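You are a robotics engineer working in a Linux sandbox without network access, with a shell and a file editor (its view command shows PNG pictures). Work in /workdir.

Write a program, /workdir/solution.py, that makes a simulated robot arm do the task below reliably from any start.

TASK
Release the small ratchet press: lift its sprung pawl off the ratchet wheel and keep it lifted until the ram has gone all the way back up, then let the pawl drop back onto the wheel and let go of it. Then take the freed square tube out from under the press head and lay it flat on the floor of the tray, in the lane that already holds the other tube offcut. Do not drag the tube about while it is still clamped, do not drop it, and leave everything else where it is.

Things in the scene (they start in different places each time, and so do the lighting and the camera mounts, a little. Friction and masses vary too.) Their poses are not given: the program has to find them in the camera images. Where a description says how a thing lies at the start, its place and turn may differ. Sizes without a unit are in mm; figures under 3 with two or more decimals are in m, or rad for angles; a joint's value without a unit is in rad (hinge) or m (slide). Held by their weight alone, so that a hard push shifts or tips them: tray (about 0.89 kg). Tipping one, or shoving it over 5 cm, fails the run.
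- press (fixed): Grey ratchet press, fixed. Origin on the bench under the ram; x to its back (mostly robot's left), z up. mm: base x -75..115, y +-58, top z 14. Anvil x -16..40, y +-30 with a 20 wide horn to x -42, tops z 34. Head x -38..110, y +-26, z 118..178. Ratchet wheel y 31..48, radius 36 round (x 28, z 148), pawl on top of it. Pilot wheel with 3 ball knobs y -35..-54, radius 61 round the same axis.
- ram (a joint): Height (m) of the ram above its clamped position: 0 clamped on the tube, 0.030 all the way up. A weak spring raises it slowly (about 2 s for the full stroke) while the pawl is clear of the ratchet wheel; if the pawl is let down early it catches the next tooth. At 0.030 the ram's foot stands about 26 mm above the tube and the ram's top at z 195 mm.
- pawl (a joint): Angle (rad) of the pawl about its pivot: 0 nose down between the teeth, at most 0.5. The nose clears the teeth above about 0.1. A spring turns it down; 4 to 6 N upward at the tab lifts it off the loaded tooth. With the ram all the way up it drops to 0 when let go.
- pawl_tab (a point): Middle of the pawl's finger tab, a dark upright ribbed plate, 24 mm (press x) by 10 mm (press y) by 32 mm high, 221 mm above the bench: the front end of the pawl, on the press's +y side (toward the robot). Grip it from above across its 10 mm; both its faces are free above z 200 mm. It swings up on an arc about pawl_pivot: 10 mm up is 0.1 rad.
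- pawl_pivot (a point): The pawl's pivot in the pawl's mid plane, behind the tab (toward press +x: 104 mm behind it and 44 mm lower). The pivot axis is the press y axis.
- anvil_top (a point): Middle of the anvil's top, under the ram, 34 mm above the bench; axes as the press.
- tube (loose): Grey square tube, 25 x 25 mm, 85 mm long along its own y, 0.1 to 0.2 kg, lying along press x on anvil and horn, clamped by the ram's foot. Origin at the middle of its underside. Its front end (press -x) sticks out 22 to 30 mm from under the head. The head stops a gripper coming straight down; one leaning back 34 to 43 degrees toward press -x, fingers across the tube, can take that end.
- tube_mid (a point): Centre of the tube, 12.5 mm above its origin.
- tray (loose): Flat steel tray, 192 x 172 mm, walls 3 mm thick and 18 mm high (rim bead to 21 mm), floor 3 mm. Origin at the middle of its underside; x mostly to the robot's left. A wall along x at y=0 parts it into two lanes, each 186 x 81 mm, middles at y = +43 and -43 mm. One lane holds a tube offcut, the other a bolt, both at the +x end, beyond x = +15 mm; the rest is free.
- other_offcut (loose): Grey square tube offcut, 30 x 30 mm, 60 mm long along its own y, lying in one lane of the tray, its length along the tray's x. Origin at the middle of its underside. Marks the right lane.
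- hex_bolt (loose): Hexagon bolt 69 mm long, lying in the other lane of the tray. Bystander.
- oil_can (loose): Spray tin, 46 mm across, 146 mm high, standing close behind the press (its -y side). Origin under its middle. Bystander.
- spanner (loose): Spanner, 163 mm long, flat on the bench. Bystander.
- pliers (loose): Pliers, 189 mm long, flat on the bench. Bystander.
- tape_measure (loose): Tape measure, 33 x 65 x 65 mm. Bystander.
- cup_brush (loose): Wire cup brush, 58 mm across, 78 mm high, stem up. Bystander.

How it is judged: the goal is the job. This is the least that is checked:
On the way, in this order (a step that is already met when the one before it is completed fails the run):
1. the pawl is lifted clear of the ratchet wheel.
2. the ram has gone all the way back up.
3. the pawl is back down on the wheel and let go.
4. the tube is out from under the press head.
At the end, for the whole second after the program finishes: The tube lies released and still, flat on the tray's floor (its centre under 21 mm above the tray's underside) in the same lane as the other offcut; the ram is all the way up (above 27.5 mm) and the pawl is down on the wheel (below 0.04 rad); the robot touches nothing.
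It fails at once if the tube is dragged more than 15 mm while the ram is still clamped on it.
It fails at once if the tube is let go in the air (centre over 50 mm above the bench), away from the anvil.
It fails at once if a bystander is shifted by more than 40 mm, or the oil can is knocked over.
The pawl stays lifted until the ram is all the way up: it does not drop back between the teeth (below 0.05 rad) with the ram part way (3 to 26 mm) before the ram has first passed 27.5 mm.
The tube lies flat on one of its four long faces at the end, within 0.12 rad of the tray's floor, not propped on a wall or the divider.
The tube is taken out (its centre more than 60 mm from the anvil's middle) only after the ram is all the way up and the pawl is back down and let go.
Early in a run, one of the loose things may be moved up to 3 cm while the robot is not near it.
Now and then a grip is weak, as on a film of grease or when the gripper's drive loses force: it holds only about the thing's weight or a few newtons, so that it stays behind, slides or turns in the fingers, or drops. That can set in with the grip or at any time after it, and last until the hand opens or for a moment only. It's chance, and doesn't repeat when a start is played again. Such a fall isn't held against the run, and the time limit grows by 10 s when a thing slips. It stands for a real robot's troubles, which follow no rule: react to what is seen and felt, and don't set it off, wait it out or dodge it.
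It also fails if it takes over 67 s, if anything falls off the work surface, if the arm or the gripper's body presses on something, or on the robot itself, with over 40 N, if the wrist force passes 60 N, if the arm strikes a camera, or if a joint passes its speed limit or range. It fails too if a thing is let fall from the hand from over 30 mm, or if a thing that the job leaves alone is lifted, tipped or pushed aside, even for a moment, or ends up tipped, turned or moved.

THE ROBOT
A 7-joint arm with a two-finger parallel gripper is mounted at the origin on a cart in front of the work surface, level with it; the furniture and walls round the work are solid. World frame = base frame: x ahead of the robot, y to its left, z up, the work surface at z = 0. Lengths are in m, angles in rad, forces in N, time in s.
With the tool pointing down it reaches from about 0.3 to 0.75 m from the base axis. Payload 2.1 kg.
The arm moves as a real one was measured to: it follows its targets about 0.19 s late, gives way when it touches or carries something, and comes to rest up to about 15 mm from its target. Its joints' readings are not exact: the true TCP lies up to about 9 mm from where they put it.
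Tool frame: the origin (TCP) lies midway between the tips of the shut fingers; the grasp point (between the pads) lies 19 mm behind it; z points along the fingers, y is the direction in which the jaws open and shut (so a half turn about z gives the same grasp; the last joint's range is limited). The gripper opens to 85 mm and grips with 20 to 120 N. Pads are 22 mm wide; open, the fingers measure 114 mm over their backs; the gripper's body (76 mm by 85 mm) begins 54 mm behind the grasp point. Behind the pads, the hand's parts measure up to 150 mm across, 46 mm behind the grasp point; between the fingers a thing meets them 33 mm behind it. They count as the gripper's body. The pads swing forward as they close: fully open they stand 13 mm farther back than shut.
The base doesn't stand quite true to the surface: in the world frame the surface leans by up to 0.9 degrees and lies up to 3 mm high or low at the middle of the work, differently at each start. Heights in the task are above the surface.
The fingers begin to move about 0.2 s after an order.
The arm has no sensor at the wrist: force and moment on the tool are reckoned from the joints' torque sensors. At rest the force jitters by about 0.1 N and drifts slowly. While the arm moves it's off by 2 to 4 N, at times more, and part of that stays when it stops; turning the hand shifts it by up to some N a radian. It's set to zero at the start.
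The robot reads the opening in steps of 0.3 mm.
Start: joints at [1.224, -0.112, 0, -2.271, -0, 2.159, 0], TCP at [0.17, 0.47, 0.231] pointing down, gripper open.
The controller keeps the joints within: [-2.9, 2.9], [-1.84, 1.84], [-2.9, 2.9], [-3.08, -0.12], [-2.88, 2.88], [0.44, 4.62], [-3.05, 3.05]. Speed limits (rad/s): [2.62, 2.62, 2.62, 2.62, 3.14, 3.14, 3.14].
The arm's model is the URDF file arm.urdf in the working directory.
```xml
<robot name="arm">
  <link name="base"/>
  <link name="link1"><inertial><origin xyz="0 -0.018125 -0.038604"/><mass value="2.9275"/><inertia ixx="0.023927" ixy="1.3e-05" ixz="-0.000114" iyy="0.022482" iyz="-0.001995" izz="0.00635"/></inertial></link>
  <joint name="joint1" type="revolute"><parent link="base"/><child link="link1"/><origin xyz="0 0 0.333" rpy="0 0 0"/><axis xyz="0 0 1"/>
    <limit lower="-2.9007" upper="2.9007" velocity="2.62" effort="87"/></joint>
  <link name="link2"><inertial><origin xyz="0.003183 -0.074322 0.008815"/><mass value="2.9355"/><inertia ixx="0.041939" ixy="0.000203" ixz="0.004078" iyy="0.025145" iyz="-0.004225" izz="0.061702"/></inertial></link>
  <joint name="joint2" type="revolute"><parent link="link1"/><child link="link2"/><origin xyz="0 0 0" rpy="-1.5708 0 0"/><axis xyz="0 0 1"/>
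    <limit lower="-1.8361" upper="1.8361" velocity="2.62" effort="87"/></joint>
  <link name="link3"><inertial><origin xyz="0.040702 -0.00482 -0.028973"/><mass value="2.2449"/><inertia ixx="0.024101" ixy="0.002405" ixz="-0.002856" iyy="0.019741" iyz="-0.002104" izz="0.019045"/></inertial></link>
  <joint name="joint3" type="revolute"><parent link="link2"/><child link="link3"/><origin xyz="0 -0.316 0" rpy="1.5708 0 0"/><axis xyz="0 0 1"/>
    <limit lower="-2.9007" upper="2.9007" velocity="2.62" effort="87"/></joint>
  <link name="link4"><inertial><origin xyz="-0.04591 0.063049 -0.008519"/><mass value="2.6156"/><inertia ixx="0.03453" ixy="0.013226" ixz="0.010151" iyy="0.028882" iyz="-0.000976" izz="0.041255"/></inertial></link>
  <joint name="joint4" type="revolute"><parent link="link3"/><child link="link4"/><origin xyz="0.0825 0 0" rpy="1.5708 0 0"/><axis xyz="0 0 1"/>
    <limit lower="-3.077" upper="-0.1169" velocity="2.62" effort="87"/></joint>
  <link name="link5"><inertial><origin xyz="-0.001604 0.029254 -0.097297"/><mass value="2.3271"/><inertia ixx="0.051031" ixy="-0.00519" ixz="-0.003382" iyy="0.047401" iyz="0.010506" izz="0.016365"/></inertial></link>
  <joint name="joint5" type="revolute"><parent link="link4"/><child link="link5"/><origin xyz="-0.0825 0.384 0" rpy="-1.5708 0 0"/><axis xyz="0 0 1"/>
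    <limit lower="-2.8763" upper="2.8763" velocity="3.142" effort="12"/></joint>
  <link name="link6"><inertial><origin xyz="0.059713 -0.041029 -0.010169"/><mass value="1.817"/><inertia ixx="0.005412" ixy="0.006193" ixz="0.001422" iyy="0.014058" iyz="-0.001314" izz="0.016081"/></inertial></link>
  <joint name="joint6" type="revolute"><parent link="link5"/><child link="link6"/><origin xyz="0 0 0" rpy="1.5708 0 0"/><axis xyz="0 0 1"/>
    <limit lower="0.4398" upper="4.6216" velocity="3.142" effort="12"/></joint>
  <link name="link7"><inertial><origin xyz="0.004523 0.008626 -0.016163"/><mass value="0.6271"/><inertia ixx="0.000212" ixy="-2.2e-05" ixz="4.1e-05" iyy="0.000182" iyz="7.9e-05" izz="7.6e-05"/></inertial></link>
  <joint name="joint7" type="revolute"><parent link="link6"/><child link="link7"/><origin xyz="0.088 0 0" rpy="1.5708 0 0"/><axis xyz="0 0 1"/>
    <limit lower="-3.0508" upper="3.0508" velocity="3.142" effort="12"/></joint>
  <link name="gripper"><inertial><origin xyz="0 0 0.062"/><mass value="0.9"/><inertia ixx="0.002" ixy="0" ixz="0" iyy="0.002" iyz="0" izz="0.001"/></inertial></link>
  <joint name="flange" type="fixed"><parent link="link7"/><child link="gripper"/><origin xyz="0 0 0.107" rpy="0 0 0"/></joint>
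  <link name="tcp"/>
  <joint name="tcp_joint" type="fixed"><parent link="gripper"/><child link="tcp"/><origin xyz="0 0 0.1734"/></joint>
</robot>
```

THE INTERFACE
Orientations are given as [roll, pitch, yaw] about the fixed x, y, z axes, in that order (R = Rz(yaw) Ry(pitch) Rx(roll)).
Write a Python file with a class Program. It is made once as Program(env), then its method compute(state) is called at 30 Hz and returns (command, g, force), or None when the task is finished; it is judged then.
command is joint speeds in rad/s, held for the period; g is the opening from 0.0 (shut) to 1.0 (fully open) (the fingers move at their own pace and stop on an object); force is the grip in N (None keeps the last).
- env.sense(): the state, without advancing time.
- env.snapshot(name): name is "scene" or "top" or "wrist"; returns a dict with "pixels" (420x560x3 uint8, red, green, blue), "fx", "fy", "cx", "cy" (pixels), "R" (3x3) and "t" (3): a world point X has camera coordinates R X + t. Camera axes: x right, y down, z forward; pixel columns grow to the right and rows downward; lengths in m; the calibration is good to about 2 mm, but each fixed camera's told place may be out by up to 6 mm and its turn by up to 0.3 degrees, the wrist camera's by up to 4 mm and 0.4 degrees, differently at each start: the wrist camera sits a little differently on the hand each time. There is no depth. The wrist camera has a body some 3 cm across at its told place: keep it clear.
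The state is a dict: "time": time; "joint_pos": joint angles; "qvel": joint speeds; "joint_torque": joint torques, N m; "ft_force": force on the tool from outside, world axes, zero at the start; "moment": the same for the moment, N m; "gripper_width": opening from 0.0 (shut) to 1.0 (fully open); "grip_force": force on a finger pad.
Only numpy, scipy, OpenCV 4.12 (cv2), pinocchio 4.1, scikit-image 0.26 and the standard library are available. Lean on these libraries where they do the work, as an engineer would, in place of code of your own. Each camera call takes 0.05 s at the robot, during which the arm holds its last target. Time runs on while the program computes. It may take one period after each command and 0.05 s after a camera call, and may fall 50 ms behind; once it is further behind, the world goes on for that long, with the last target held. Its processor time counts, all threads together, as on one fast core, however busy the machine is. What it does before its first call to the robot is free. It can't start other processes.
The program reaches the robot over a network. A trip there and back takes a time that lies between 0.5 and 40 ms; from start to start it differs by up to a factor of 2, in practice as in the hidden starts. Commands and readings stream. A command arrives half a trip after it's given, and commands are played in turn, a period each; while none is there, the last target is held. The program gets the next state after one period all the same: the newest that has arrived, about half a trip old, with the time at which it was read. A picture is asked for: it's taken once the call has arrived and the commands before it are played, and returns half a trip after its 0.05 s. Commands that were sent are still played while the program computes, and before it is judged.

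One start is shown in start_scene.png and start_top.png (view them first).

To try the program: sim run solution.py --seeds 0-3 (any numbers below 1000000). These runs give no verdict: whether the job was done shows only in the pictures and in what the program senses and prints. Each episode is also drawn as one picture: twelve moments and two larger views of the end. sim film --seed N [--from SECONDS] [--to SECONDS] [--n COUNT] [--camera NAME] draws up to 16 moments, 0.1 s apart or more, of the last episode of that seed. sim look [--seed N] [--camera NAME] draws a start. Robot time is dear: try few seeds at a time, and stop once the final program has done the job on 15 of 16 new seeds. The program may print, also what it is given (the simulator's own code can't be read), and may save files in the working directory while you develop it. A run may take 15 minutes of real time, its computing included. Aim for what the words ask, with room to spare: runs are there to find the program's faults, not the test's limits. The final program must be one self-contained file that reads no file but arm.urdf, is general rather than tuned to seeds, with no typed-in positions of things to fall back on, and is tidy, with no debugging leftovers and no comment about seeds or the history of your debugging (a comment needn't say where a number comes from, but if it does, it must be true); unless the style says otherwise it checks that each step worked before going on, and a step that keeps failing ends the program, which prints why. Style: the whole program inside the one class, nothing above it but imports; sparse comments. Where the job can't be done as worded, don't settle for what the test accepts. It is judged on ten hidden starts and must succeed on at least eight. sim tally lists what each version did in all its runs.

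View /workdir/start_scene.png

View /workdir/start_top.png

```bash
cd /workdir; ls -la; sim --help; sim run --help; sim look --help; sim film --help; nproc; python3 -V
```

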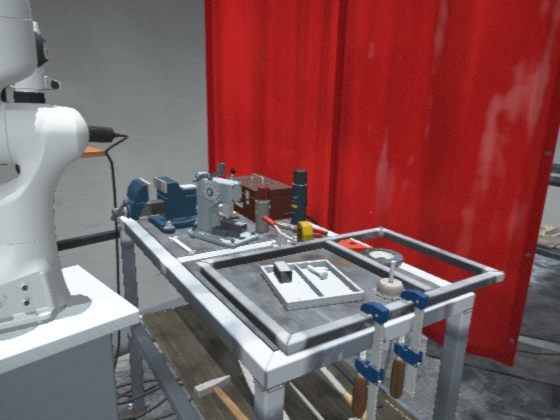

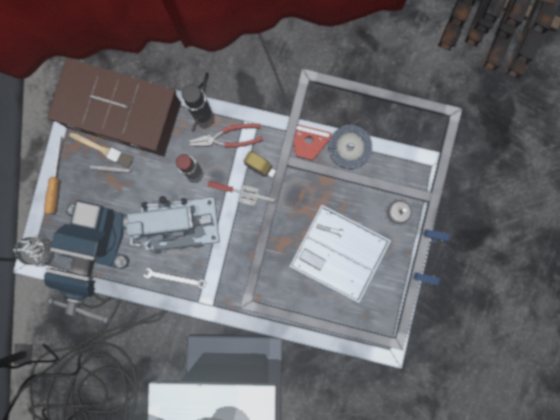

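```text
total 672
drwxr-xr-x  3 agent agent   4096 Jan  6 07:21 .
drwxr-xr-x 23 root  root    4096 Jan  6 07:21 ..
-rw-r--r--  1 agent agent   3548 Jan  1  1970 arm.urdf
drwxr-xr-x  2 agent agent   4096 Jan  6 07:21 pics
-rw-r--r--  1 agent agent 387982 Jan  1  1970 start_scene.png
-rw-r--r--  1 agent agent 278894 Jan  1  1970 start_top.png
usage: sim [-h] {run,look,film,tally} ...

positional arguments:
  {run,look,film,tally}

options:
  -h, --help            show this help message and exit
usage: sim run [-h] [--seeds SEEDS] [--film] program

positional arguments:
  program

options:
  -h, --help     show this help message and exit
  --seeds SEEDS
  --film
usage: sim look [-h] [--seed SEED] [--camera CAMERA]

options:
  -h, --help       show this help message and exit
  --seed SEED
  --camera CAMERA
usage: sim film [-h] [--seed SEED] [--from START] [--to STOP] [--n N]
                [--camera CAMERA]

options:
  -h, --help       show this help message and exit
  --seed SEED
  --from START
  --to STOP
  --n N
  --camera CAMERA
4
Python 3.13.15
```

```bash
cd /workdir; for s in 0 1 2 3 4 5; do sim look --seed $s --camera top; done; sim look --seed 0 --camera wrist; sim look --seed 0; ls pics; cat arm.urdf | tail -8; python3 -c "import matplotlib; print('mpl')"; pip list 2>/dev/null
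```

```text
picture: /workdir/pics/look_1.png
picture: /workdir/pics/look_2.png
picture: /workdir/pics/look_3.png
picture: /workdir/pics/look_4.png
picture: /workdir/pics/look_5.png
picture: /workdir/pics/look_6.png
picture: /workdir/pics/look_7.png
picture: /workdir/pics/look_8.png
look_1.png
look_2.png
look_3.png
look_4.png
look_5.png
look_6.png
look_7.png
look_8.png
  <link name="link7"><inertial><origin xyz="0.004523 0.008626 -0.016163"/><mass value="0.6271"/><inertia ixx="0.000212" ixy="-2.2e-05" ixz="4.1e-05" iyy="0.000182" iyz="7.9e-05" izz="7.6e-05"/></inertial></link>
  <joint name="joint7" type="revolute"><parent link="link6"/><child link="link7"/><origin xyz="0.088 0 0" rpy="1.5708 0 0"/><axis xyz="0 0 1"/>
    <limit lower="-3.0508" upper="3.0508" velocity="3.142" effort="12"/></joint>
  <link name="gripper"><inertial><origin xyz="0 0 0.062"/><mass value="0.9"/><inertia ixx="0.002" ixy="0" ixz="0" iyy="0.002" iyz="0" izz="0.001"/></inertial></link>
  <joint name="flange" type="fixed"><parent link="link7"/><child link="gripper"/><origin xyz="0 0 0.107" rpy="0 0 0"/></joint>
  <link name="tcp"/>
  <joint name="tcp_joint" type="fixed"><parent link="gripper"/><child link="tcp"/><origin xyz="0 0 0.1734"/></joint>
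</robot>
Traceback (most recent call last):
  File "<string>", line 1, in <module>
    import matplotlib; print('mpl')
    ^^^^^^^^^^^^^^^^^
ModuleNotFoundError: No module named 'matplotlib'
```

```bash
cd /workdir; python3 -c "
import cv2,numpy as np
I=[cv2.imread(f'pics/look_{i}.png') for i in range(1,9)]
print([i.shape for i in I])
cv2.imwrite('m.png',np.vstack([np.hstack(I[0:3]),np.hstack(I[3:6])]))
"
```

View /workdir/m.png

View /workdir/pics/look_7.png

```text
[(420, 560, 3), (420, 560, 3), (420, 560, 3), (420, 560, 3), (420, 560, 3), (420, 560, 3), (420, 560, 3), (420, 560, 3)]
```

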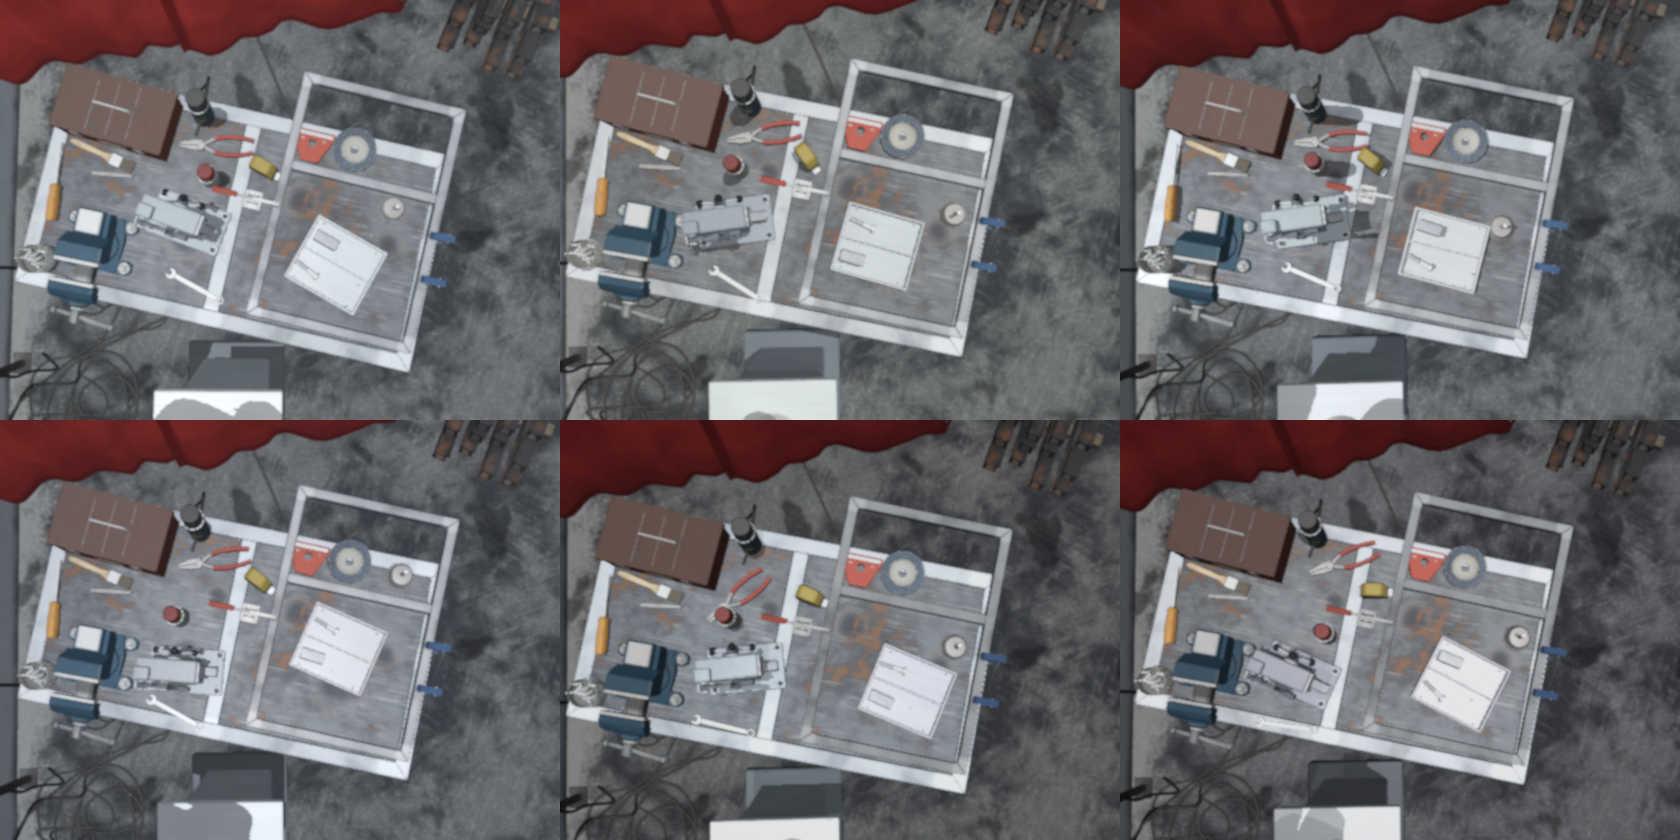

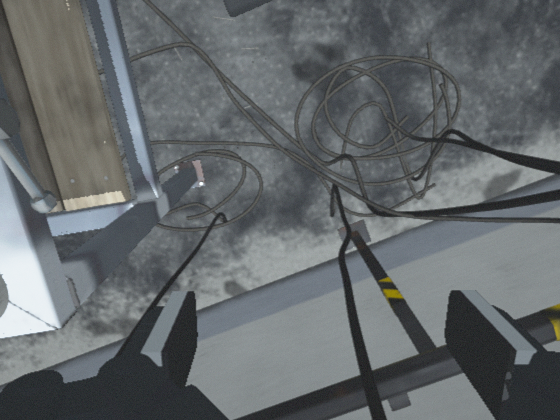

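```bash
cd /workdir; mkdir -p data dev; cat > dev/probe0.py <<'E'
import numpy as np, pickle, pinocchio as pin, time
class Program:
    def __init__(s, env):
        s.env=env
        m=pin.buildModelFromUrdf('arm.urdf'); d=m.createData()
        st=env.sense(); print(st)
        pin.framesForwardKinematics(m,d,np.array(st['joint_pos']))
        T=d.oMf[m.getFrameId('tcp')].homogeneous
        print(T)
        out={}
        for n in ('scene','top','wrist'):
            c=env.snapshot(n); out[n]=c
            print(n,{k:v for k,v in c.items() if k!='pixels'}, -np.array(c['R']).T@c['t'])
        C=np.eye(4); C[:3,:3]=c['R']; C[:3,3]=c['t']
        print(np.round(np.linalg.inv(T)@np.linalg.inv(C),4))
        pickle.dump(out,open(f'data/p0_{int(time.time()*1000)}.pkl','wb'))
    def compute(s,state):
        return None
E
sim run dev/probe0.py --seeds 0-1; ls data pics
```

```text
seed 0: ran (1.47 s)
  peaks (forces smoothed over 0.04 s; joint_speed as a share of its limit): {'wrist_N': 0.04, 'joint_speed': 0.0}
  printed:
    {'time': 0.0, 'joint_pos': array([ 1.22399726e+00, -1.12489019e-01, -1.83072692e-03, -2.27127757e+00,
           -2.02898474e-07,  2.15932655e+00,  5.48275357e-06]), 'qvel': array([-9.85630692e-04, -4.21786552e-04, -9.03794037e-04, -1.60646640e-04,
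            4.42188725e-04,  1.36863397e-03,  8.87843532e-05]), 'joint_torque': array([  0.12260996, -26.87736331,   0.10663292,  22.73357364,
             0.65584461,   2.35021321,  -0.03187675]), 'ft_force': array([0., 0., 0.]), 'moment': array([-0.00279505, -0.00180794, -0.0042042 ]), 'grip_force': 0.0, 'gripper_width': 0.9983957845433256}
    [[ 3.41603807e-01  9.39844050e-01 -1.61243456e-05  1.70752171e-01]
     [ 9.39843897e-01 -3.41603741e-01  5.78103217e-04  4.69864952e-01]
     [ 5.37818732e-04 -2.12636627e-04 -9.99999833e-01  2.31553956e-01]
     [ 0.00000000e+00  0.00000000e+00  0.00000000e+00  1.00000000e+00]]
    scene {'fx': 425.8052302892091, 'fy': 425.8052302892091, 'cx': 283.9193741720616, 'cy': 211.51319716951258, 'R': array([[ 0.69734637, -0.71573773, -0.03778275],
           [-0.20316206, -0.14683856, -0.96807211],
           [ 0.68733778,  0.68275759, -0.24780809]]), 't': array([-0.50196564,  0.23114601,  0.87006071])} [-0.20102157 -0.91937516  0.42040844]
    top {'fx': 574.9117614772675, 'fy': 574.9117614772675, 'cx': 275.1988531392125, 'cy': 219.5988959073425, 'R': array([[ 0.0026851 , -0.99997337, -0.0067853 ],
           [-0.99806668, -0.00225852, -0.06211126],
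           [ 0.06209428,  0.00693896, -0.99804617]]), 't': array([-0.14158311,  0.5818249 ,  1.42967314])} [ 0.49230569 -0.15018572  1.46205699]
    wrist {'fx': 419.8657940323933, 'fy': 419.8657940323933, 'cx': 276.80660578594353, 'cy': 213.61222866467472, 'R': array([[-9.39734563e-01,  3.41904863e-01,  1.28822193e-04],
           [ 3.28297321e-01,  9.02228507e-01,  2.79650837e-01],
           [ 9.54977541e-02,  2.62839849e-01, -9.60101762e-01]]), 't': array([ 0.01284709, -0.51607434,  0.23961598])} [0.15861589 0.39824387 0.37437469]
    [[ 3.000e-04  9.603e-01  2.791e-01 -7.140e-02]
     [-1.000e+00  3.000e-04  2.000e-04  1.300e-02]
     [ 1.000e-04 -2.791e-01  9.603e-01 -1.429e-01]
     [ 0.000e+00  0.000e+00  0.000e+00  1.000e+00]]
seed 1: ran (1.47 s)
  peaks (forces smoothed over 0.04 s; joint_speed as a share of its limit): {'wrist_N': 0.05, 'joint_speed': 0.0}
  printed:
    {'time': 0.0, 'joint_pos': array([ 1.22400063e+00, -1.12474406e-01, -1.84501637e-03, -2.27127232e+00,
            8.41479403e-07,  2.15933593e+00, -1.37048166e-06]), 'qvel': array([-7.47302393e-04, -8.16133688e-05,  8.18727739e-04,  2.61142868e-04,
            2.74810609e-04,  5.77536893e-04, -2.09723722e-06]), 'joint_torque': array([ -0.10730572, -26.54208908,  -0.14588945,  22.85113   ,
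             0.66272019,   2.37870662,  -0.03256047]), 'ft_force': array([0., 0., 0.]), 'moment': array([ 0.00414875, -0.00949214,  0.00280835]), 'grip_force': 0.0, 'gripper_width': 0.9983957845433256}
    [[ 3.41608089e-01  9.39842494e-01 -1.84150325e-05  1.70758080e-01]
     [ 9.39842340e-01 -3.41608021e-01  5.78943919e-04  4.69866395e-01]
     [ 5.37825374e-04 -2.15079153e-04 -9.99999832e-01  2.31549854e-01]
     [ 0.00000000e+00  0.00000000e+00  0.00000000e+00  1.00000000e+00]]
    scene {'fx': 425.8052302892091, 'fy': 425.8052302892091, 'cx': 283.9193741720616, 'cy': 211.51319716951258, 'R': array([[ 0.69855982, -0.71545449, -0.01179205],
           [-0.19806629, -0.17750091, -0.96398297],
           [ 0.68759285,  0.67573538, -0.26570242]]), 't': array([-0.51122799,  0.22577616,  0.84562116])} [-0.17960109 -0.89710102  0.43629953]
    top {'fx': 574.9117614772675, 'fy': 574.9117614772675, 'cx': 275.1988531392125, 'cy': 219.5988959073425, 'R': array([[-0.01922701, -0.99979127,  0.00690979],
           [-0.99949334,  0.01904503, -0.02550188],
           [ 0.02536496, -0.00739662, -0.99965089]]), 't': array([-0.14769915,  0.5494414 ,  1.44089366])} [ 0.509775   -0.14747471  1.455423  ]
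    wrist {'fx': 419.8657940323933, 'fy': 419.8657940323933, 'cx': 276.80660578594353, 'cy': 213.61222866467472, 'R': array([[-9.39731330e-01,  3.41913747e-01,  1.30075297e-04],
           [ 3.28306424e-01,  9.02225957e-01,  2.79648375e-01],
           [ 9.54982663e-02,  2.62837044e-01, -9.60102479e-01]]), 't': array([ 0.01284542, -0.51607547,  0.2396122 ])} [0.15861958 0.3982457  0.37437027]
    [[ 3.000e-04  9.603e-01  2.791e-01 -7.140e-02]
     [-1.000e+00  3.000e-04  2.000e-04  1.300e-02]
     [ 1.000e-04 -2.791e-01  9.603e-01 -1.429e-01]
     [ 0.000e+00  0.000e+00  0.000e+00  1.000e+00]]
2 run
data:
p0_1799220190877.pkl
p0_1799220191728.pkl

pics:
look_1.png
look_2.png
look_3.png
look_4.png
look_5.png
look_6.png
look_7.png
look_8.png
```

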